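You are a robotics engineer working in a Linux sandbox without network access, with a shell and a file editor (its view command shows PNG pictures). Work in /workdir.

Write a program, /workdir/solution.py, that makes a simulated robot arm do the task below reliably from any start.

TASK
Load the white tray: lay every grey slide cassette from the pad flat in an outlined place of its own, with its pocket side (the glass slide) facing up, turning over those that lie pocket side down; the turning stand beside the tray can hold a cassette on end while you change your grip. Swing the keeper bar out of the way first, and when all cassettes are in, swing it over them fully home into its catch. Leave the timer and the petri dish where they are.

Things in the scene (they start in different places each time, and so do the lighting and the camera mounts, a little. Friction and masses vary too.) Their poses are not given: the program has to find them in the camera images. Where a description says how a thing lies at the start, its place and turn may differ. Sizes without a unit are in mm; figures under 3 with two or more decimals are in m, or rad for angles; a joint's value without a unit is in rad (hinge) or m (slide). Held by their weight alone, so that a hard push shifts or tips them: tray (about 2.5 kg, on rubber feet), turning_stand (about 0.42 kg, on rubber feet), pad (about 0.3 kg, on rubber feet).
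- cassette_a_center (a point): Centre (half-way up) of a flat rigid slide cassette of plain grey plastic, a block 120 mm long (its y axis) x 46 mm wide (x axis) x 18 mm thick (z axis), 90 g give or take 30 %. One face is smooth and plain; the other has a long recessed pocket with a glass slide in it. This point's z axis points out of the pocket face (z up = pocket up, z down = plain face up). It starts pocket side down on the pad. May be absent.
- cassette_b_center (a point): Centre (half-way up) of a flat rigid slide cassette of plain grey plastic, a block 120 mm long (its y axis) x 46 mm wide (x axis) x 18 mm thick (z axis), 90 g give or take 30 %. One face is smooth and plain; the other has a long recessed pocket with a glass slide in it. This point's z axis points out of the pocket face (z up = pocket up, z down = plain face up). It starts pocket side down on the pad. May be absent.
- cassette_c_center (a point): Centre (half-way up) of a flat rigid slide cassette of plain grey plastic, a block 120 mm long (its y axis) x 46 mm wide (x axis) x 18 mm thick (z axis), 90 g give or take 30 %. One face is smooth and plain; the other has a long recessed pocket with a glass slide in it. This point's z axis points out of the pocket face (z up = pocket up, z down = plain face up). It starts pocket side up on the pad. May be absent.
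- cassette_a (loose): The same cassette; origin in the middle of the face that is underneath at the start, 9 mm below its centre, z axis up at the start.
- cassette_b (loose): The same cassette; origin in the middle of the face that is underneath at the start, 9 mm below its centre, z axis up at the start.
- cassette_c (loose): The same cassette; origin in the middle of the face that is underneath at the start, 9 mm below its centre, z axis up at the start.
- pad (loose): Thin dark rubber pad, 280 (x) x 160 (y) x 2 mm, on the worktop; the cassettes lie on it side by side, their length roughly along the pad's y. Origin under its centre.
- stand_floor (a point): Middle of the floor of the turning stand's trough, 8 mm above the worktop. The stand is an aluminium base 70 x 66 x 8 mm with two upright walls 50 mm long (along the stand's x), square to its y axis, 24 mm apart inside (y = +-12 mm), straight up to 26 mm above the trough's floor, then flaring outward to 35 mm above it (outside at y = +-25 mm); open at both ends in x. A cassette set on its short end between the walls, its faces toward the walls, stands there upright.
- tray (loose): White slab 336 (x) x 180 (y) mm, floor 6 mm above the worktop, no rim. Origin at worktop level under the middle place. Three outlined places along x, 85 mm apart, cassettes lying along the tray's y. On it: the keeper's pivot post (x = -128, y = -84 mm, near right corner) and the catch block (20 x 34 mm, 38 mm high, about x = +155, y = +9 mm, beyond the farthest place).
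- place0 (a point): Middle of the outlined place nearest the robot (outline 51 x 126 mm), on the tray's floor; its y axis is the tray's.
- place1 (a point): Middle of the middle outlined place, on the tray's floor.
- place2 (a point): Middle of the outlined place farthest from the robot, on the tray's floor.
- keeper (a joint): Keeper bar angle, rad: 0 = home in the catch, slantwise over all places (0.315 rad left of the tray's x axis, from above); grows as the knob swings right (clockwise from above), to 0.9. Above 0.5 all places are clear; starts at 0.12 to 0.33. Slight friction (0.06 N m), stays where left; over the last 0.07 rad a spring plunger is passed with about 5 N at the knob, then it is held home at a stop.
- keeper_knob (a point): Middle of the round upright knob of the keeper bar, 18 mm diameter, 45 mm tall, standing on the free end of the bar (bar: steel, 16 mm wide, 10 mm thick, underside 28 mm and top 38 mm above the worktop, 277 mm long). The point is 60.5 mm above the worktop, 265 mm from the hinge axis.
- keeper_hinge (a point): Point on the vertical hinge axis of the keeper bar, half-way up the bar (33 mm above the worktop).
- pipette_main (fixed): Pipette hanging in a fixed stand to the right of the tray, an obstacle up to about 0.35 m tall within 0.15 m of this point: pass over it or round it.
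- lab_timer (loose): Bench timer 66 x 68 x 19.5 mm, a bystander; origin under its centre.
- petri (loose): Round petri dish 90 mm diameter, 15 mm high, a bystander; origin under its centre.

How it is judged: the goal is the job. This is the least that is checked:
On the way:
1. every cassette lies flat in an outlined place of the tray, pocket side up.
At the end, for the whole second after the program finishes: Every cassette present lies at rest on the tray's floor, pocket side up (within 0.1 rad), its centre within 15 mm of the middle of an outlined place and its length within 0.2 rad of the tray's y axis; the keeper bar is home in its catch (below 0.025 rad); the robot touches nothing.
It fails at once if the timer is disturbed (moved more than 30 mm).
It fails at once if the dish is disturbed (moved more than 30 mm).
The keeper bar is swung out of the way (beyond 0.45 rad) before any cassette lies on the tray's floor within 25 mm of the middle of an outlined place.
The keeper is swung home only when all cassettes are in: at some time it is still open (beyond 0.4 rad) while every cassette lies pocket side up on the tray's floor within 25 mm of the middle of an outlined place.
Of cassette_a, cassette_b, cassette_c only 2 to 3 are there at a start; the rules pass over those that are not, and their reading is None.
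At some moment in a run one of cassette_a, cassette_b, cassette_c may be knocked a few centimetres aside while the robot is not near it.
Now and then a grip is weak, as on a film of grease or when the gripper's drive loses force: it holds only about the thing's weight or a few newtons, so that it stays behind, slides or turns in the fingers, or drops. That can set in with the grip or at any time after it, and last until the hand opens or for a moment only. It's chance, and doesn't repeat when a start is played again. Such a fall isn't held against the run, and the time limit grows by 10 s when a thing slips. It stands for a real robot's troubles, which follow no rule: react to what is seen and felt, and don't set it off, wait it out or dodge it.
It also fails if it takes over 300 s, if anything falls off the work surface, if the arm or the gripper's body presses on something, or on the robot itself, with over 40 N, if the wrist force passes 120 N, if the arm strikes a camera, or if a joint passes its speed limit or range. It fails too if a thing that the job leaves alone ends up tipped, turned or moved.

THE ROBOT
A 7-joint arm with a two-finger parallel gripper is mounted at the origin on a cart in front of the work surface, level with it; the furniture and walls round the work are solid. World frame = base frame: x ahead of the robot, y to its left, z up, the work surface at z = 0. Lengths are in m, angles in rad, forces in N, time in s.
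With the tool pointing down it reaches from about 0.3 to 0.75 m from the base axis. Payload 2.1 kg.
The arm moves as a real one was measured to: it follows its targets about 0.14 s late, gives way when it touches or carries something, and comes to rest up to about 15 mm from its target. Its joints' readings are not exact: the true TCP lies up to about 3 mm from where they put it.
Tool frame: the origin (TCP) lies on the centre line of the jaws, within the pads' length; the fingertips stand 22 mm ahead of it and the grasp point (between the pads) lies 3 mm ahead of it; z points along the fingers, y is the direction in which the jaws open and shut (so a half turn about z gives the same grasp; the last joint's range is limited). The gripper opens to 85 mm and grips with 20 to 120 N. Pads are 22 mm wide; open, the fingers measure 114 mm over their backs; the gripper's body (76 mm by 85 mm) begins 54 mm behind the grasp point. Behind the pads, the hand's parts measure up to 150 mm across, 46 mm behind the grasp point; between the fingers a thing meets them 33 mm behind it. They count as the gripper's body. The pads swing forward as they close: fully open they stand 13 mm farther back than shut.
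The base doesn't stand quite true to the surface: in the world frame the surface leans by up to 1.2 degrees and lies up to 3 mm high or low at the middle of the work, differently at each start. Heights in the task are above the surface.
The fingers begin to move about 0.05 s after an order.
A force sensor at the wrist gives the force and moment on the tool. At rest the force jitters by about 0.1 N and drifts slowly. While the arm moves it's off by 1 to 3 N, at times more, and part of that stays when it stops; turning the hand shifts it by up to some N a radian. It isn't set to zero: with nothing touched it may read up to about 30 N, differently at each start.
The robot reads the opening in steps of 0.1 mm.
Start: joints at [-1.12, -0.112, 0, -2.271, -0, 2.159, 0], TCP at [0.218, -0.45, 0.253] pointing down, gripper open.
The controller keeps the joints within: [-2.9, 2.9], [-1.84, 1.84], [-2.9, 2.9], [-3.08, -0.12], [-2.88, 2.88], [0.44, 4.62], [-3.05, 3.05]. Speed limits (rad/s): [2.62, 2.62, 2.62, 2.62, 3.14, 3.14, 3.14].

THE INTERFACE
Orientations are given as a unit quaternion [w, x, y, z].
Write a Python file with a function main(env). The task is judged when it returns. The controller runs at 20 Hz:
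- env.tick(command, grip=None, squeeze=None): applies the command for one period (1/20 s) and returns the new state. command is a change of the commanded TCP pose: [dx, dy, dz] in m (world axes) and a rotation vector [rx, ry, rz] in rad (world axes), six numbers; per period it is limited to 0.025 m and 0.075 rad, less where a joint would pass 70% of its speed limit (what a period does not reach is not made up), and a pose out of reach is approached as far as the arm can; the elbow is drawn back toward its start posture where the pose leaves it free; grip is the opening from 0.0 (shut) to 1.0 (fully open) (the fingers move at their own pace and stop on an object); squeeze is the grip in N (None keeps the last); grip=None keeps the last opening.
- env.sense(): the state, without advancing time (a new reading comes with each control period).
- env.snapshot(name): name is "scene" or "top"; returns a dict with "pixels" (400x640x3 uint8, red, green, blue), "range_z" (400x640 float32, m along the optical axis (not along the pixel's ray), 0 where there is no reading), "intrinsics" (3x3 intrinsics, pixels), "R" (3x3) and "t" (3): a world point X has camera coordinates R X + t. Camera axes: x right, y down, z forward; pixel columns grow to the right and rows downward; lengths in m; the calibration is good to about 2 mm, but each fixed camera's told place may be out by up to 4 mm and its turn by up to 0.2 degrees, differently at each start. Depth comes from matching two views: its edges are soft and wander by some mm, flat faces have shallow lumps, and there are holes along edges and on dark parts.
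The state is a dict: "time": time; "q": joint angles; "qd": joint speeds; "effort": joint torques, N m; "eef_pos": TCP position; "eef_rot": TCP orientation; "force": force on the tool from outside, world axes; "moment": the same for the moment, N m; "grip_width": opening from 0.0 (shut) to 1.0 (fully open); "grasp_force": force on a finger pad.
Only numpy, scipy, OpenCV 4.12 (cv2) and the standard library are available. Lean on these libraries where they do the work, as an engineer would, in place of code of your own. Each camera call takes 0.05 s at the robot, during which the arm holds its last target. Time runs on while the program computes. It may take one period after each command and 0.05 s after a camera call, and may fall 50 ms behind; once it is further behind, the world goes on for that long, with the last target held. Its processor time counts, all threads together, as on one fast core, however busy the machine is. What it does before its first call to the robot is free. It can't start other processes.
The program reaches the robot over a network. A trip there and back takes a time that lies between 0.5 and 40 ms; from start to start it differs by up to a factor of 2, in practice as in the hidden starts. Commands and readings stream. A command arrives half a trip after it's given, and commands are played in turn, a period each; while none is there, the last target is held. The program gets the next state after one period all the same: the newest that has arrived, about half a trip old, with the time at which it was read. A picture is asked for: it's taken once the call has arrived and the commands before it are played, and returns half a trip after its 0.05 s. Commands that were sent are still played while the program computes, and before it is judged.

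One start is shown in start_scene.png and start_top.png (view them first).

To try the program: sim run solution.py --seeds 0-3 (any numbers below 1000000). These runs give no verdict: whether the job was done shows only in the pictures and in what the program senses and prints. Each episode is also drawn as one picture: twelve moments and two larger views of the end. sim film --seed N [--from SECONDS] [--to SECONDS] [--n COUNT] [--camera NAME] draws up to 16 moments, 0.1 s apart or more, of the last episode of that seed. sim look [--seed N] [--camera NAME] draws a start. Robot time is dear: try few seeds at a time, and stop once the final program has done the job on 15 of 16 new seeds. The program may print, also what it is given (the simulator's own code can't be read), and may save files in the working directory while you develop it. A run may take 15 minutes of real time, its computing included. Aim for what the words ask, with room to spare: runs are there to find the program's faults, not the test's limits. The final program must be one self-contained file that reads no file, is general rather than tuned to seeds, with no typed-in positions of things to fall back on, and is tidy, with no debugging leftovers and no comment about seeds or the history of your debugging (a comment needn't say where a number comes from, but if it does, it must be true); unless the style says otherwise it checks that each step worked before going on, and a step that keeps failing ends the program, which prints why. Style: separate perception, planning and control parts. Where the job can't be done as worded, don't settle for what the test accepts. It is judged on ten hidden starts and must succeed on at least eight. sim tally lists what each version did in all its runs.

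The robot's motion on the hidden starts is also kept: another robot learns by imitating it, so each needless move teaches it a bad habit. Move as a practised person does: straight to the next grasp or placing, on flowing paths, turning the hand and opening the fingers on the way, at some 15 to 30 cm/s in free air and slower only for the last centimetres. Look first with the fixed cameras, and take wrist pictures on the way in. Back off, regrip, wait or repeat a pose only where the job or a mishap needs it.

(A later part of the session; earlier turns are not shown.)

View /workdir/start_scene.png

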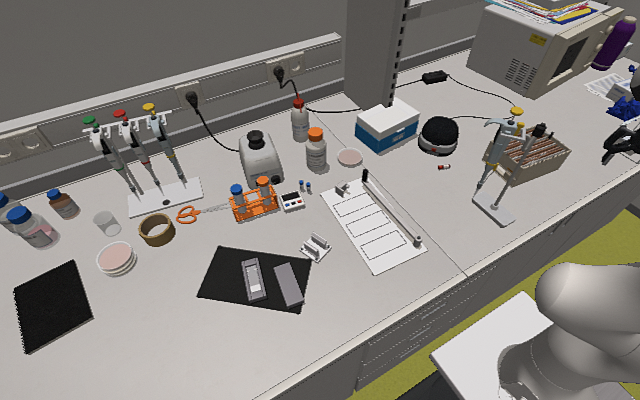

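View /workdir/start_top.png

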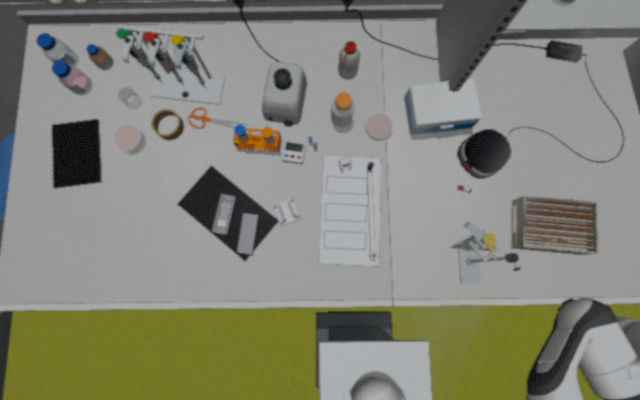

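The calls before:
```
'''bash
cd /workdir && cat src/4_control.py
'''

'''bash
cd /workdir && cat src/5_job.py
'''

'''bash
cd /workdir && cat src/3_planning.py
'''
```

```text
# ======================================================================================
# Control
# ======================================================================================

LAG = 0.16
# The arm as springs, dampers and friction, fitted to recorded motion.
JOINT_STIFFNESS = np.array([40, 30, 50, 25, 35, 25, 10])
JOINT_DAMPING = np.array([2.2, 4.4, 6.5, 6.0, 2.5, 2.6, 0.95])
JOINT_FRICTION = np.array([0.6, 0.65, 0.35, 0.5, 0.65, 0.14, 0.25])
TOOL_STIFFNESS, TOOL_DAMPING = np.repeat([310, 24], 3), np.repeat([20, 2.3], 3)
TOOL_MASS = np.repeat([2.0, 0], 3)
TOUCH_FORCE, STOP_FORCE, CRASH_FORCE = 4.0, 13.0, 20.0
CREEP = 0.028                   # speed over the last millimetres
ARRIVED = 0.010                 # a touch this close above a goal is the expected one


class Arm:
    """Makes the soft, lagging arm follow a target pose in the bench frame."""

    def __init__(self, env, from_world):
        self.env, self.from_world = env, from_world
        self.forces = deque(maxlen=4)
        self.read(env.sense())
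        self.opening_order, self.squeeze = self.opening, None
        self.held_width = None
        self.lead, self.error, self.velocity = np.zeros((3, 6))
        self.rubbing = np.zeros(7)      # the way each joint last moved, from -1 to 1
        self.accept_pose()

    def read(self, state):
        self.time, self.joints = state["time"], np.array(state["q"])
        rotation = Rotation.from_quat(np.roll(state["eef_rot"], -1)).as_matrix()
        self.pose = self.from_world @ pose(state["eef_pos"], rotation)
        self.force = self.from_world[:3, :3] @ state["force"]
        self.forces.append(self.force)
        self.opening, self.grasp_force = state["grip_width"] * MAX_OPENING, state["grasp_force"]

    def refresh(self):
        self.read(self.env.sense())

    def accept_pose(self):
        """Take the present pose as the target, as after a contact."""
        self.target = self.pose
        self.history = deque([(self.time, self.target)], maxlen=12)

    def resting_force(self):
        return np.mean(self.forces, 0)

    def tracking_error(self):
        """The twist from where the arm is to where it should be by now, given its lag."""
        times = [time for time, _ in self.history]
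        errors = np.array([twist(self.pose, T) for _, T in self.history])
        due = self.time - LAG + PERIOD * np.array([-1, 0, 1])
        return np.array([np.interp(due, times, column).mean() for column in errors.T])

    def lead_for(self, velocity):
        """How far the command must run ahead for the arm to lag evenly along its path."""
        J = kinematics(self.joints)[1]
        speeds = joint_step(J, velocity)
        self.rubbing = np.clip(self.rubbing + speeds * PERIOD / 0.004, -1, 1)
        wrench = TOOL_DAMPING * velocity + TOOL_MASS * (velocity - self.velocity) / PERIOD
        torque = JOINT_DAMPING * speeds + JOINT_FRICTION * self.rubbing + J.T @ wrench
        stiffness = np.diag(JOINT_STIFFNESS) + J.T @ (TOOL_STIFFNESS[:, None] * J)
        return J @ np.linalg.solve(stiffness, torque) - 0.1 * velocity

    def step(self, target, extra=np.zeros(6)):
        """One period: move the target, with feed-forward and a PI loop on the tracking error."""
        motion, error = twist(self.target, target), self.tracking_error()
        lead = 0.45 * self.lead + 0.55 * self.lead_for(motion / PERIOD)
        integral_gain = 0.04 + 0.10 * np.exp(-np.linalg.norm(self.velocity * TRAVEL_WEIGHTS) / 0.1)
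        command = motion + lead - self.lead + 0.5 * (error - self.error) + integral_gain * error + extra
        self.error, self.velocity = error, motion / PERIOD
        self.history.append((self.time, self.target))
        self.target, self.lead = target, lead
        self.read(self.env.tick((command.reshape(2, 3) @ self.from_world[:3, :3]).ravel(),
                                self.opening_order / MAX_OPENING, self.squeeze))
        self.history.append((self.time, target))
        if self.held_width and self.opening < self.held_width - 0.005:
            self.held_width = None
            self.brake(motion)
            raise Mishap("the fingers lost their hold")

    def brake(self, motion):
        for share in (0.6, 0.3, 0.1, 0.0):
            self.step(twisted(self.target, share * motion))

    def follow(self, path, opening=None):
        """Run along a path in free air; the fingers take up `opening` on the way."""
        rest = self.resting_force()
        for k, target in enumerate(path):
            if opening is not None and k >= 0.4 * len(path):
                self.opening_order = opening
            self.step(target)
            rest += 0.03 * (self.force - rest)
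            if np.linalg.norm(self.force - rest) > CRASH_FORCE:
                self.relieve(rest)
                raise Mishap("the hand ran into something")

    def relieve(self, rest, allowed=2.5):
        """Stop and give way until the contact force is small."""
        for _ in range(8):
            push = self.force - rest
            if np.linalg.norm(push) < allowed:
                break
            self.accept_pose()
            self.step(self.target, np.r_[np.clip(0.0003 * push, -0.008, 0.008), 0, 0, 0])
        self.accept_pose()

    def descend(self, goal, press=0.0, guided=False):
        """Go straight down to the goal, or up to `press` beyond it, until something is touched.

        If `guided`, give way sideways to the walls of a slot and push on past light rubbing.
        Returns how far above the goal the tool stopped.
        """
        rest, aside, speed, waited = self.resting_force(), np.zeros(3), HOVER_SPEED, 0
        for tick in range(200):
            height, push = self.pose[2, 3] - goal[2, 3], self.force - rest
            if tick < 3 and np.linalg.norm(push) < 3:
                rest = self.resting_force()
            if push[2] > (2 * TOUCH_FORCE if guided and height > ARRIVED else TOUCH_FORCE):
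                self.relieve(rest, 2 * TOUCH_FORCE if height < ARRIVED else 2.0)
                return height
            motion = twist(self.target, shifted(goal, aside - press * Z))
            waited += motion[2] > -1e-6
            if waited and (height < 0.0015 - press or waited > 8):
                break
            sideways = np.linalg.norm(push[:2])
            if guided and sideways > 1.5:
                aside[:2] += 0.0003 * push[:2] * (1 - 1.5 / sideways)
            wanted = np.clip(np.sqrt(0.7 * max(-motion[2] - press - 0.008, 0)), CREEP, 0.09)
            astray = np.linalg.norm((self.tracking_error() + motion)[:2])
            if astray > 0.003 or push[2] > 2.5:
                wanted = min(wanted, 0.5 * CREEP if astray > 0.005 or push[2] > 2.5 else 1.5 * CREEP)
            speed = np.clip(wanted, speed - 0.03, speed + 0.02)
            limits = np.r_[0.002, 0.002, speed * PERIOD, 0.025, 0.025, 0.025]
            self.step(twisted(self.target, np.clip(motion, -limits, limits)))
        return self.pose[2, 3] - goal[2, 3]

    def grip(self, width, squeeze):
        """Close the fingers on something of the given width."""
        self.opening_order, self.squeeze = 0.0, squeeze
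        rest = self.resting_force()
        for _ in range(16):
            before = self.opening
            pressed = self.force[2] - rest[2] > TOUCH_FORCE     # the pads swing down as they close
            self.step(shifted(self.target, 0.001 * pressed * Z))
            if abs(self.opening - before) < 0.0005 and self.opening < width + 0.003:
                break
        if not -0.006 < self.opening - width < 0.003:
            raise Mishap(f"the fingers closed to {1000 * self.opening:.0f} mm "
                         f"instead of {1000 * width:.0f} mm")
        self.held_width = self.opening

    def release(self, opening):
        """Open the fingers, and wait only until they have let go."""
        self.held_width, self.opening_order = None, min(opening, MAX_OPENING)
        enough = min(self.opening + 0.004, self.opening_order - 0.002)
        for _ in range(10):
            if self.opening >= enough:
                break
            self.step(self.target)

    def crank(self, path, hinge):
        """Follow an arc about an upright hinge, giving way along the radius.

        Stops early, returning True, at a firm stop.
        """
        rest, slack = self.resting_force(), 0.0
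        for target in path:
            radial = unit((target[:3, 3] - hinge) * (1, 1, 0))
            push = self.force - rest
            slack += 0.0002 * (push @ radial - np.clip(push @ radial, -2.5, 2.5))
            if abs(push @ np.cross(Z, radial)) > STOP_FORCE or np.linalg.norm(push) > CRASH_FORCE:
                self.relieve(rest, 6.0)
                return True
            self.step(shifted(target, slack * radial))
        return False
```

```text
# ======================================================================================
# The job
# ======================================================================================

CASSETTE_SQUEEZE, KNOB_SQUEEZE = 80.0, 40.0
MOST_SETBACKS = 10              # in a row, without a cassette being loaded in between
TIME_LIMIT = 280.0


class Job:
    def __init__(self, env):
        self.scene = Scene(env)
        self.arm = Arm(env, self.scene.from_world)
        self.planner = Planner(self.scene, self.arm.joints)
        self.load = None        # the Transfer whose cassette is in the hand

    def run(self):
        """Do whatever the scene needs next, until it needs nothing."""
        setbacks, most_loaded = 0, 0
        while self.arm.time < TIME_LIMIT:
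            try:
                if self.next_step():
                    return
            except Mishap as mishap:
                setbacks += 1
                print(f"{self.arm.time:.1f} s: {mishap}")
                if setbacks >= MOST_SETBACKS:
                    raise GiveUp(f"too many setbacks in a row, the last: {mishap}") from None
                self.recover()
            loaded = sum(map(self.planner.is_loaded, self.scene.cassettes))
            if loaded > most_loaded:
                setbacks, most_loaded = 0, loaded
        raise GiveUp("time ran out")

    def next_step(self):
        """Returns True when the job is seen to be done."""
        scene = self.scene
        waiting = self.waiting()
        if self.load:
            self.deliver_anew()
        elif self.in_doubt():
            self.search()
        elif waiting and scene.keeper < KEEPER_CLEAR:
            self.open_keeper()
        elif waiting:
            self.transfer(waiting)
        elif scene.keeper > KEEPER_HOME:
            self.close_keeper()
        else:
            return True
        return False

    def waiting(self):
        return [c for c in self.scene.cassettes if not self.planner.is_loaded(c)]

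    def in_doubt(self):
        """Whether some cassette's place, or which way up it lies, is not known."""
        known = [c for c in self.scene.cassettes if c.sure and (c.side_known or not c.flat)]
        return len(known) < self.scene.count

    def recover(self):
        arm = self.arm
        if self.load and arm.held_width:
            return
        self.load = None
        if arm.opening_order == 0:
            arm.release(arm.opening + RELEASE_GAP)
        self.look()

    # ---- looking ----

    def photograph(self, cameras):
        """Pictures, and the tool's pose when they were taken."""
        tool, views = self.arm.pose, self.scene.photograph(cameras)
        self.arm.refresh()
        return views, tool

    def look(self, cameras=CAMERAS):
        views, tool = self.photograph(cameras)
        self.scene.update(views, hand_solid(self.arm.opening).at(tool))

    def glance(self):
        self.look([self.scene.clearest_camera(self.arm.pose)])

    def search(self):
        """Move out of the cameras' way to find a cassette that is not where it was."""
        self.travel(self.planner.lookouts(self.arm.pose)[0], end_speed=0.0)
        self.look()
        for cassette in self.scene.cassettes:
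            cassette.sure = True        # there is no better view to be had
        if self.in_doubt():
            raise Mishap("a cassette cannot be made out")

    # ---- moving ----

    def travel(self, goal, opening=None, end_speed=HOVER_SPEED, least_drop=0.0):
        """Go to the point above the goal from which the way leads straight down."""
        arm, obstacles = self.arm, self.scene.obstacles()
        leaving = arriving = hand_solid(max(arm.opening, arm.opening_order))
        if self.load:
            leaving = arriving = leaving + CASSETTE.at(inverse(self.load.grasp.tool))
        elif opening is not None:
            arriving = hand_solid(opening)
        lowest = leaving.at(arm.target).corners()[:, 2].min()
        rise = max(headroom(leaving, arm.target, obstacles), TRAY_FLOOR + ROOM - lowest)
        drop = max(headroom(arriving, goal, obstacles), least_drop)
        path = route(arm.target, rise, shifted(goal, drop * Z), arriving, obstacles)
        arm.follow(self.planner.paced(path, arm.joints, end_speed), opening)

    def withdraw(self, height):
        self.arm.follow(timed(lift(self.arm.target, height)))

    # ---- the keeper ----

    def reach_for_knob(self, to_angle):
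        flip = self.planner.knob_flip(self.arm.target, self.arm.joints, to_angle)
        goal = self.planner.knob_grasp(self.scene.keeper, flip)
        self.travel(goal, KNOB_OPENING, least_drop=0.04)
        if self.arm.descend(goal) > 0.012:
            self.withdraw(0.03)
            raise Mishap("a finger landed on the keeper's knob")

    def hinge(self):
        return to_bench(self.scene.tray, HINGE)

    def let_go_of_knob(self):
        x, y, _ = to_local(keeper_pose(self.scene.tray, 0), self.arm.pose[:3, 3])
        self.scene.keeper = -np.arctan2(y, x)
        self.arm.release(KNOB_OPENING)

    def open_keeper(self):
        arm, scene = self.arm, self.scene
        self.reach_for_knob(KEEPER_OPEN)
        arm.grip(0.018, KNOB_SQUEEZE)
        arm.crank(self.planner.swing(arm.target, scene.keeper, KEEPER_OPEN, 0.0), self.hinge())
        self.let_go_of_knob()
        self.look(["scene"])
        if scene.keeper < KEEPER_CLEAR:
            raise Mishap("the keeper did not swing clear")

    def close_keeper(self):
        arm, scene, planner = self.arm, self.scene, self.planner
        self.reach_for_knob(0.0)
        self.look()
        if self.waiting() or self.in_doubt():
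            raise Mishap("a cassette is out of its place")
        arm.grip(0.018, KNOB_SQUEEZE)
        catch = min(0.075, scene.keeper)
        if not arm.crank(planner.swing(arm.target, scene.keeper, catch, 0.04), self.hinge()):
            path = planner.swing(arm.target, catch, -0.035, 0.045, 0.045)
            arm.crank(path + 5 * path[-1:], self.hinge())
        self.let_go_of_knob()
        self.withdraw(0.07)
        self.look()
        if scene.keeper > KEEPER_HOME:
            raise Mishap("the keeper is not home")

    # ---- the cassettes ----

    def transfer(self, waiting):
        hopeful = [c for c in waiting if c.failed_grasps < 2]
        plan = self.planner.next_transfer(hopeful, self.arm.target, self.arm.joints)
        if plan is None:
            self.nudge(waiting)
        else:
            self.pick(plan)
            self.deliver()

    def nudge(self, waiting):
        """Push a cassette that the fingers cannot get round out into the open."""
        choice = self.planner.nudge(waiting, self.arm.target, self.arm.joints)
        if choice is None:
            for cassette in waiting:
                cassette.sure, cassette.failed_grasps = False, 0
            raise Mishap("no cassette can be grasped or pushed free")
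        cassette, start, push = choice
        self.travel(start, NUDGE_OPENING, least_drop=0.025)
        cassette.sure = False
        if self.arm.descend(start) < 0.007:
            stroke = np.linspace(stance(self.arm.target), stance(self.arm.target) + np.r_[push, 0, 0, 0], 20)
            self.arm.follow(timed(stroke, top_speed=0.07))
            self.scene.cassettes.remove(cassette)
        raise Mishap("a cassette was hemmed in and had to be pushed")

    def pick(self, plan):
        arm, scene, cassette = self.arm, self.scene, plan.cassette
        planned = cassette.pose
        self.travel(planned @ plan.grasp.tool, plan.opening, least_drop=0.012)
        self.glance()
        if (cassette not in scene.cassettes or distance(cassette.pose, planned) > 0.01
                or angle_between(cassette.pose, planned) > 0.15):
            raise Mishap("the cassette is not where it was")
        cassette.failed_grasps += 1
        if arm.descend(cassette.pose @ plan.grasp.tool) > 0.007:
            self.withdraw(0.02)
            raise Mishap("a finger landed on something")
        arm.grip(WIDTH, CASSETTE_SQUEEZE)
        sunk = (arm.pose - cassette.pose @ plan.grasp.tool)[2, 3]
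        plan.grasp.tool = inverse(cassette.pose) @ shifted(cassette.pose @ plan.grasp.tool, sunk * Z)
        arm.accept_pose()
        scene.cassettes.remove(cassette)
        self.load = plan

    def check_hold(self, views, tool):
        """Measure the cassette in the hand. Returns whether it is as it was, and whether it
        was made out at all."""
        grasp = self.load.grasp
        expected = tool @ inverse(grasp.tool)
        found = self.scene.held_pose(views, tool, expected)
        if found is not None:
            grasp.tool = inverse(found) @ tool
            self.scene.update(views, hand_solid(WIDTH).at(tool) + CASSETTE.at(found), held=1)
        return found is expected, found is not None

    def deliver(self):
        arm, scene, plan = self.arm, self.scene, self.load
        self.travel(plan.goal @ plan.grasp.tool, least_drop=0.025)
        views, tool = self.photograph([scene.clearest_camera(arm.pose)])
        if not self.check_hold(views, tool)[0]:
            raise Mishap("the cassette has shifted in the fingers")
        if not self.planner.goal_is_free(plan.goal, plan.grasp, plan.destination, slack=0.003):
            raise Mishap(f"something is in the way on the {plan.destination}")
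        if plan.destination == "stand":
            self.insert(scene.upper_end_offset(views, tool, tool @ inverse(plan.grasp.tool)))
        elif arm.descend(plan.goal @ plan.grasp.tool, press=0.008) > ARRIVED:
            raise Mishap(f"the cassette met something above the {plan.destination}")
        cassette, self.load = plan.cassette, None
        lying = arm.pose @ inverse(plan.grasp.tool)
        cassette.pose = shifted(plan.goal, (lying - plan.goal)[:3, 3] * (1, 1, 0))
        cassette.seen, cassette.failed_grasps = False, 0
        scene.cassettes.append(cassette)
        if plan.destination == "stand":
            arm.release(WIDTH + 2 * FINGER_GAPS[0])
        else:
            arm.release(WIDTH + RELEASE_GAP)
            self.look(["scene"])

    def insert(self, seen_offset):
        """Lower the cassette into the trough; if it catches on a wall, try a little to the side."""
        plan = self.load
        correction = np.clip(-0.7 * seen_offset, -0.006, 0.006)
        for step in (0, 0.004, -0.004, 0.008, -0.008):
            aside = (correction + step * np.copysign(1, correction)) * plan.goal[:3, 2]
            height = self.arm.descend(shifted(plan.goal @ plan.grasp.tool, aside), press=0.008, guided=True)
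            if height < ARRIVED:
                return
            self.withdraw(0.009)
        raise Mishap("the cassette does not go into the stand")

    def deliver_anew(self):
        """Measure how the cassette sits in the hand, and take it wherever that allows."""
        arm, plan = self.arm, self.load
        plan.setbacks += 1
        made_out = self.check_hold(*self.photograph(CAMERAS))[1]
        choice = None
        if made_out and plan.setbacks < 3:
            choice = self.planner.goal_for_held(plan.grasp, arm.target, arm.joints, ("tray", "stand", "pad"))
        if choice is None:
            self.put_down()
        else:
            plan.destination, plan.goal = choice
            self.deliver()

    def put_down(self):
        """Lower a cassette whose hold is in doubt onto a free part of the pad, to regrip it."""
        arm, plan = self.arm, self.load
        choice = self.planner.goal_for_held(plan.grasp, arm.target, arm.joints, ("pad",))
        if choice is None:
            plan.grasp = Grasp(grasp_from(Z, Y, 0.0, 0.0, 0.002))
            choice = self.planner.goal_for_held(plan.grasp, arm.target, arm.joints, ("pad",))
        if choice is None:
            raise Mishap("there is nowhere to put the cassette down")
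        goal = choice[1] @ plan.grasp.tool
        self.travel(goal, least_drop=0.1)
        arm.descend(goal, press=0.004)
        self.load = None
        arm.release(MAX_OPENING)
        self.withdraw(0.06)
        self.look()


def main(env):
    try:
        Job(env).run()
        print("Done: every cassette is in the tray and the keeper is home.")
    except GiveUp as reason:
        print(f"Stopped: {reason}")
```

```text
# ======================================================================================
# Planning
# ======================================================================================

PERIOD = 0.05
CRUISE, ACCELERATION = 0.29, 0.6
TRAVEL_WEIGHTS = np.array([1, 1, 1, 0.2, 0.25, 0.25])   # the travel that 1 m or 1 rad counts as
HOVER_SPEED = 0.07              # speed at which a route hands over to the final descent
ROOM = 0.014                    # clearance kept in free air
FINGER_GAPS = (0.018, 0.010, 0.0075, 0.0055, 0.004)    # between an open finger and the cassette
LEAST_FINGER_ROOM = 0.003
KEEPER_OPEN, KEEPER_CLEAR, KEEPER_HOME = 0.62, 0.52, 0.02
KNOB_OPENING, NUDGE_OPENING, RELEASE_GAP = 0.048, 0.012, 0.012
POINTING_DOWN = turn(np.pi * X)
HALF_TURN = pose(rotation=turn(np.pi * Z))
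JOINT_SPEEDS = 0.56 * np.array([2.62, 2.62, 2.62, 2.62, 3.14, 3.14, 3.14])
STRAIGHTEST_ELBOW, STRAIGHTEST_WRIST = -1.0, 3.15
ELBOW_PULL = np.array([0, 1, 1, 1, 1, 1, 0])    # the joints drawn back to the start posture


# ---- paths ----

def clearance(solid, obstacles, limit=0.03):
    """Distance from a solid to the nearest obstacle point, up to a limit."""
    corners = solid.corners()
    low, high = corners.min(0) - limit, corners.max(0) + limit
    points = obstacles[obstacles[:, 2] > low[2]]
    points = points[np.all((points > low) & (points < high), 1)]
    return solid.distance(points).min(initial=limit)


def headroom(solid, T, obstacles):
    """How far straight above pose T the solid is out in the open."""
    for rise in np.arange(0, 0.1, 0.006):
        if clearance(solid.at(shifted(T, rise * Z)), obstacles, ROOM) >= ROOM:
            break
    return rise


def stance(T, like=None):
    """A tool pose as position, heading, and lean about the bench's x and y axes.

    Paths are drawn in these six numbers, so that the wrist goes as straight as the fingers
    do instead of sweeping round them. The heading is taken nearest to `like`'s.
    """
    x, y, z = T[:3, 2]
    lean = np.array([y, -x, 0]) * np.arccos(np.clip(-z, -1, 1)) / max(np.hypot(x, y), 1e-9)
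    heading = yaw_of(turn(-lean) @ T[:3, :3])
    if like is not None:
        heading = like[3] + (heading - like[3] + np.pi) % (2 * np.pi) - np.pi
    return np.r_[T[:3, 3], heading, lean[:2]]


def tool_pose(stance):
    return pose(stance[:3], turn((*stance[4:], 0)) @ turn(stance[3] * Z) @ POINTING_DOWN)


def travel_between(A, B):
    start = stance(A)
    return np.linalg.norm((stance(B, start) - start) * TRAVEL_WEIGHTS)


def timed(stances, end_speed=0.0, top_speed=CRUISE):
    """Tool poses a period apart along a path that is given as closely spaced stances."""
    moving = np.r_[True, np.linalg.norm(np.diff(stances, axis=0), axis=1) > 1e-6]
    stances, top_speed = stances[moving], np.broadcast_to(top_speed, moving.shape)[moving][1:-1]
    steps = np.diff(stances, axis=0) * TRAVEL_WEIGHTS
    if len(steps) < 2:
        return [tool_pose(stances[-1])]
    lengths = np.linalg.norm(steps, axis=1)
    bends = np.linalg.norm(np.diff(steps / lengths[:, None], axis=0), axis=1) / lengths[1:]
    speeds = np.r_[0.01, np.clip(np.sqrt(1.5 * ACCELERATION / (bends + 1e-9)), 0.06, top_speed),
                   max(end_speed, 0.01)]
    gain = 2 * ACCELERATION * np.r_[0, np.cumsum(lengths)]
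    squares = np.minimum.accumulate(speeds ** 2 - gain) + gain
    speeds = np.sqrt(np.minimum.accumulate((squares + gain)[::-1])[::-1] - gain)
    times = np.r_[0, np.cumsum(2 * lengths / (speeds[1:] + speeds[:-1]))]
    ticks = np.linspace(0, times[-1], int(np.ceil(times[-1] / PERIOD)) + 1)
    samples = np.array([np.interp(ticks, times, column) for column in stances.T]).T
    onward = (stances[-1] - stances[-2]) / lengths[-1] * end_speed * PERIOD
    samples = np.vstack([samples, stances[-1] + np.outer((1, 2, 3), onward)])
    samples = ndimage.convolve1d(samples, np.array([1, 2, 3, 2, 1]) / 9, axis=0, mode="nearest")
    return [tool_pose(s) for s in samples[:-3 if end_speed else -1]]


def lift(start, rise):
    return np.linspace(stance(start), stance(shifted(start, rise * Z)), 20)


def arch(start, end, height, s):
    """Stances along a curve that leaves straight up and arrives straight down."""
    first = stance(start)
    last = stance(end, first)
    top = max(first[2], last[2]) + height
    stances = first + np.outer(3 * s ** 2 - 2 * s ** 3, last - first)
    stances[:, 2] = (1 - s) ** 3 * first[2] + 3 * s * (1 - s) * top + s ** 3 * last[2]
    return stances


def route(start, rise, end, solid, obstacles):
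    """The lowest flowing path, first straight up by `rise`, that keeps a solid in the open."""
    risen = shifted(start, rise * Z)
    travel = travel_between(risen, end)
    s = np.linspace(0, 1, int(np.clip(travel / 0.025, 8, 24)))
    ends = [clearance(solid.at(T), obstacles) for T in (risen, end)]
    needed = np.minimum(ROOM, np.minimum(ends[0] + 0.05 * s, ends[1] + 0.05 * (1 - s))) - 0.003
    best_margin, best_height = -0.008, None
    for extra in (0, 0.015, 0.035, 0.06, 0.09, 0.13, 0.17, 0.22, 0.28):
        height, margin = min(0.15 * travel, 0.045) + extra, 0.0
        for point, need in zip(arch(risen, end, height, s)[1:-1], needed[1:-1]):
            there = solid.at(tool_pose(point))
            margin = min(margin, clearance(there, obstacles) - need,
                         there.corners()[:, 2].min() - TRAY_FLOOR - need)
            if margin <= best_margin:
                break
        if margin > best_margin:
            best_margin, best_height = margin, height
        if margin >= 0:
            break
    if best_height is None:
        raise Mishap("there is no clear path")
    curve = arch(risen, end, best_height, np.linspace(0, 1, 120))
    return np.vstack([lift(start, rise), curve])


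# ---- grasps and destinations ----

@dataclass(eq=False)
class Grasp:
    """A hold across the cassette's width."""
    tool: np.ndarray        # the tool's pose in the cassette's frame
    penalty: float = 0.0    # in seconds of travel


def grasp_from(face, end, lean, offset, shortfall):
    """The tool's pose with the wrist on the side of `face`, leaning towards `end`. The pads'
    hold is centred `offset` towards that end, and stops `shortfall` before the far face."""
    jaws = np.cross(face, end)
    approach = -(np.cos(lean) * face + np.sin(lean) * end)
    corner = PAD_HALF_WIDTH * np.sin(lean)
    tip = (corner + shortfall - HALF[2]) * face + (offset - corner) * end
    return pose(tip - fingertip_reach(WIDTH) * approach, np.c_[np.cross(jaws, approach), jaws, approach])


def grasps_for(cassette):
    """The ways to take a cassette, and whether they lead to the tray or to the stand.

    One that lies pocket up goes straight to the tray. One that lies pocket down is taken
    with the hand leaning 45 degrees, so that a quarter turn stands it on end. From there it
    is taken from the pocket side, and a second quarter turn lays it pocket up.
    """
    up = cassette.pose[2, :3]
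    face, ends, leans, offsets = Z, (Y, -Y), (np.pi / 4,), (0.008, 0.022, 0.036, 0.05)
    if cassette.upright:
        ends = (np.sign(up[1]) * Y,)
    elif not cassette.flat:
        ends = ()
    elif up[2] < 0:
        face = -Z
    else:
        leans, offsets = (0, 0.4, np.pi / 4), (0, 0.016, 0.032, 0.048)
    on_floor = abs(up[2]) > 0.999 and cassette.pose[2, 3] < 0.02
    shortfalls = (0.002,) if on_floor else (0.002, 0.007)
    grasps = [Grasp(grasp_from(face, end, lean, offset, shortfall),
                    60 * (offset - offsets[0]) + 3 * (lean - leans[0]) + 400 * (shortfall - 0.002))
              for end, lean, offset, shortfall in itertools.product(ends, leans, offsets, shortfalls)]
    return grasps, "tray" if face is Z else "stand"


@dataclass(eq=False)
class Transfer:
    cassette: Cassette
    grasp: Grasp
    opening: float          # of the fingers on the way in
    destination: str
    goal: np.ndarray        # the cassette's pose when it is set down
    setbacks: int = 0


class Planner:
    def __init__(self, scene, start_joints):
        self.scene, self.start_joints = scene, np.array(start_joints)

    def places(self):
        return [self.scene.tray @ pose((x, 0, TRAY_FLOOR + HALF[2])) for x in PLACES_X]

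    def is_loaded(self, cassette):
        T = cassette.pose
        square = abs(T[:3, 1] @ self.scene.tray[:3, 1]) > np.cos(0.13)
        return (square and T[2, 2] > np.cos(0.07) and cassette.side_known
                and any(distance(T, place) < 0.011 for place in self.places()))

    def goals(self, destination):
        """The cassette poses that a destination offers."""
        scene = self.scene
        if destination == "tray":
            spots = self.places()
            spots[2] = shifted(spots[2], -0.003 * self.scene.tray[:3, 0])   # finger room at the catch
        elif destination == "stand":
            spots = [scene.stand @ pose((STAND_FLOOR + HALF[1]) * Z, turn(sign * np.pi / 2 * X))
                     for sign in (-1, 1)]
            return spots + [T @ OVERTURN for T in spots]
        else:
            spots = [scene.pad @ planar(x, 0, yaw, PAD_TOP + HALF[2])
                     for x in span(-0.09, 0.09, 0.045) for yaw in (0, 0.5, np.pi / 2)]
            spots += [T @ OVERTURN for T in spots]
        return spots + [T @ HALF_TURN for T in spots]

    def joint_path(self, joints, stances):
        """The joints along a path, as the robot's controller will choose them."""
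        to_world, path = inverse(self.scene.from_world), [np.array(joints)]
        for point in stances:
            q, wanted = path[-1], to_world @ tool_pose(point)
            for pull in (1.3 / len(stances) * ELBOW_PULL * (self.start_joints - q), np.zeros(7)):
                T, J = kinematics(q)
                q = q + pull + joint_step(J, twist(T, wanted) - J @ pull)
            path.append(q)
        return np.array(path[1:])

    def joints_after(self, joints, start, end):
        """The joints after a move between two tool poses; None if it strains the arm."""
        path = self.joint_path(joints, arch(start, end, 0.06, np.linspace(0.125, 1, 8)))
        in_range = np.all((path > JOINT_LIMITS[:, 0] + 0.12) & (path < JOINT_LIMITS[:, 1] - 0.12))
        wrist = end[:3, 3] - 0.26 * end[:3, 2]
        bent = path[:, 3].max() < STRAIGHTEST_ELBOW and path[:, 5].max() < STRAIGHTEST_WRIST
        if in_range and bent and np.hypot(*wrist[:2]) > 0.25:
            return path[-1]
        return None

    def paced(self, stances, joints, end_speed):
        """Time a path so that no joint is hurried."""
        marks = np.unique(np.linspace(0, len(stances) - 1, 20).astype(int))
        travel = np.linalg.norm(np.diff(stances[marks], axis=0) * TRAVEL_WEIGHTS, axis=1)
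        turning = np.abs(np.diff(self.joint_path(joints, stances[marks]), axis=0))
        speeds = (travel + 1e-6) / (np.max(turning / JOINT_SPEEDS, axis=1) + 1e-6)
        speeds = np.interp(np.arange(len(stances)), (marks[1:] + marks[:-1]) / 2, speeds)
        return timed(stances, end_speed, np.clip(speeds, 0.08, CRUISE))

    def hand_room(self, tool, opening, obstacles):
        """The hand's least clearance at a pose and just above it; negative if it digs in."""
        hand = hand_solid(opening)
        corners = hand.at(tool).corners()
        if tool[2, 2] > -0.5 or np.min(corners[:, 2] - self.scene.floor(corners)) < -0.004:
            return -1.0
        return min(clearance(hand.at(shifted(tool, rise * Z)), obstacles, 0.02) for rise in (0, 0.025))

    def opening_for(self, cassette, grasp, obstacles):
        """The opening that leaves the fingers most room on both their sides, and that room."""
        tool, best = cassette.pose @ grasp.tool, (-1.0, None)
        for gap in FINGER_GAPS if cassette.upright else FINGER_GAPS[1:]:
            if gap > best[0]:
                opening = WIDTH + 2 * gap
                room = min(gap, self.hand_room(tool, opening, obstacles))
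                best = max(best, (room, opening), key=lambda option: option[0])
        return best

    def goal_is_free(self, goal, grasp, destination, cassette=None, slack=0.0):
        """Whether the cassette and the hand both fit at a goal."""
        obstacles = self.scene.obstacles(without=cassette)
        if destination == "stand":
            others = [c for c in self.scene.cassettes if c is not cassette]
            taken = any(clearance(CASSETTE.at(goal), to_bench(c.pose, CASSETTE_SKIN)) < 0.004
                        for c in others)
        else:
            needed = 0.006 if destination == "tray" else 0.02
            taken = clearance(CASSETTE.at(goal), obstacles) < needed - slack
        return not taken and self.hand_room(goal @ grasp.tool, WIDTH + RELEASE_GAP, obstacles) > 0.001 - slack

    def goal_penalty(self, tool, destination):
        """Prefer to lean away from the keeper, at the stand too: the last lean repeats that one."""
        towards_keeper = max(0.0, tool[:3, 2] @ self.scene.tray[:3, 1])
        return towards_keeper * {"tray": 12.0, "stand": 4.0, "pad": 0.0}[destination]

    def next_transfer(self, cassettes, tool, joints):
        """The quickest transfer that has room for the fingers; None if there is none."""
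        obstacles = {c: self.scene.obstacles(without=c) for c in cassettes}
        options = []
        for cassette in cassettes:
            if clearance(CASSETTE.at(shifted(cassette.pose, 0.02 * Z)), obstacles[cassette]) < -0.005:
                continue    # something lies on it
            grasps, destination = grasps_for(cassette)
            goals = self.goals(destination)
            for grasp, flip in itertools.product(grasps, (np.eye(4), HALF_TURN)):
                pick = cassette.pose @ grasp.tool @ flip
                cost = grasp.penalty + travel_between(tool, pick) / CRUISE - 20 * cassette.upright
                for goal in goals:
                    put = goal @ grasp.tool @ flip
                    if max(pick[2, 2], put[2, 2]) < -0.5:
                        total = cost + travel_between(pick, put) / CRUISE + self.goal_penalty(put, destination)
                        options.append((total, cassette, grasp, flip, destination, goal))
        options.sort(key=lambda option: option[0])

        openings, free, best, best_cost = {}, {}, None, np.inf
        for cost, cassette, grasp, flip, destination, goal in options:
            if cost >= best_cost:
                break
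            if grasp not in openings:
                openings[grasp] = self.opening_for(cassette, grasp, obstacles[cassette])
            room, opening = openings[grasp]
            cost += 600 * max(0.0, 0.0055 - room)
            if room < LEAST_FINGER_ROOM or cost >= best_cost:
                continue
            if (grasp, id(goal)) not in free:
                free[grasp, id(goal)] = self.goal_is_free(goal, grasp, destination, cassette)
            if not free[grasp, id(goal)]:
                continue
            held = Grasp(grasp.tool @ flip)
            q = self.joints_after(joints, tool, cassette.pose @ held.tool)
            if q is not None and self.joints_after(q, cassette.pose @ held.tool, goal @ held.tool) is not None:
                best, best_cost = Transfer(cassette, held, opening, destination, goal), cost
        return best

    def goal_for_held(self, grasp, tool, joints, destinations):
        """The first of the destinations, and a goal there, that suits a cassette in the hand."""
        for destination in destinations:
            def cost(goal):
                put = goal @ grasp.tool
                return travel_between(tool, put) / CRUISE + self.goal_penalty(put, destination)

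            for goal in sorted(self.goals(destination), key=cost):
                if (self.goal_is_free(goal, grasp, destination)
                        and self.joints_after(joints, tool, goal @ grasp.tool) is not None):
                    return destination, goal
        return None

    def pushes(self, cassette):
        """The fingertip pushes that have room, as (merit, tool pose beside the cassette, stroke).

        One that lies flat is slid to where it can be grasped. Any other is pushed near its
        top, to topple it, and best from its pocket side.
        """
        T, obstacles = cassette.pose, self.scene.obstacles(without=cassette)
        corners = CASSETTE.at(T).corners()
        least_room = min(clearance(CASSETTE.at(T), obstacles), 0.004) - 0.005
        for axis, sign in itertools.product(np.flatnonzero(np.abs(T[2, :3]) < 0.7), (-1, 1)):
            way = sign * unit(T[:3, axis] * (1, 1, 0))
            back = np.max((T[:3, 3] - corners) @ way) + PAD_HALF_WIDTH
            for length in (0.015, 0.03, 0.05, 0.07, 0.09):
                stroke = T[:3, 3] + np.outer(np.linspace(-back - 0.012, length - back, 5), way)
                height = max(self.scene.floor(stroke).max() + 0.006,
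                             T[2, 3] - 0.005 if cassette.flat else corners[:, 2].max() - 0.009)
                start = pose((*stroke[0, :2], height + fingertip_reach(NUDGE_OPENING)),
                             turn(np.arctan2(way[1], way[0]) * Z) @ POINTING_DOWN)
                push, moved = stroke[-1] - stroke[0], Cassette(shifted(T, length * way))
                room = min(self.hand_room(at, NUDGE_OPENING, obstacles) for at in (start, shifted(start, push)))
                around = clearance(CASSETTE.at(moved.pose), obstacles)
                if room < 0.001 or around < least_room or not self.scene.is_open_bench(moved.pose[:3, 3]):
                    break
                if cassette.flat:
                    merit = max(min(self.opening_for(moved, grasp, obstacles)[0], 0.008) - 0.0006 * grasp.penalty
                                for grasp in grasps_for(moved)[0] if grasp.penalty < 3)
                else:
                    merit = 0.3 * min(around, 0.01) + (axis == 2) * (0.01 - 0.001 * sign)
                if length > 0.02:
                    yield merit + 0.2 * min(room, 0.008) - 0.02 * length, start, push

    def nudge(self, cassettes, tool, joints):
        """The best push for cassettes that cannot be grasped: (cassette, tool pose, stroke)."""
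        options = [(c, *push) for c in cassettes for push in self.pushes(c)]
        for cassette, _, start, push in sorted(options, key=lambda option: -option[1]):
            for T in sorted((start, start @ HALF_TURN), key=lambda T: travel_between(tool, T)):
                if self.joints_after(joints, tool, T) is not None:
                    return cassette, T, push
        return None

    def knob_grasp(self, angle, flip=np.eye(4)):
        """The tool on the knob, with the jaws across the bar so that a pad pushes it along."""
        return keeper_pose(self.scene.tray, angle) @ pose((KNOB_RADIUS, 0, 0.070), POINTING_DOWN) @ flip

    def knob_flip(self, tool, joints, to_angle):
        """Which way round to hold the knob."""
        start = self.scene.keeper
        for flip in sorted((np.eye(4), HALF_TURN),
                           key=lambda flip: angle_between(tool, self.knob_grasp(start, flip))):
            q = self.joints_after(joints, tool, self.knob_grasp(start, flip))
            if q is not None and self.joints_after(q, self.knob_grasp(start, flip),
                                                   self.knob_grasp(to_angle, flip)) is not None:
                return flip
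        raise GiveUp("the keeper's knob is out of reach")

    def swing(self, tool, from_angle, to_angle, end_speed, top_speed=0.2):
        """The tool's arc about the keeper's hinge."""
        first = keeper_pose(self.scene.tray, from_angle)
        poses = [keeper_pose(self.scene.tray, angle) @ inverse(first) @ tool
                 for angle in np.linspace(from_angle, to_angle, 40)]
        return timed(np.array([stance(T, stance(tool)) for T in poses]), end_speed, top_speed)

    def lookouts(self, tool):
        """Tool poses, high over the keeper's side of the tray, that leave the cameras a clear view."""
        poses = [self.scene.tray @ pose((x, -0.08, 0.2), POINTING_DOWN) for x in (-0.1, 0.1)]
        return sorted(poses, key=lambda T: distance(T, tool) < 0.05)
```

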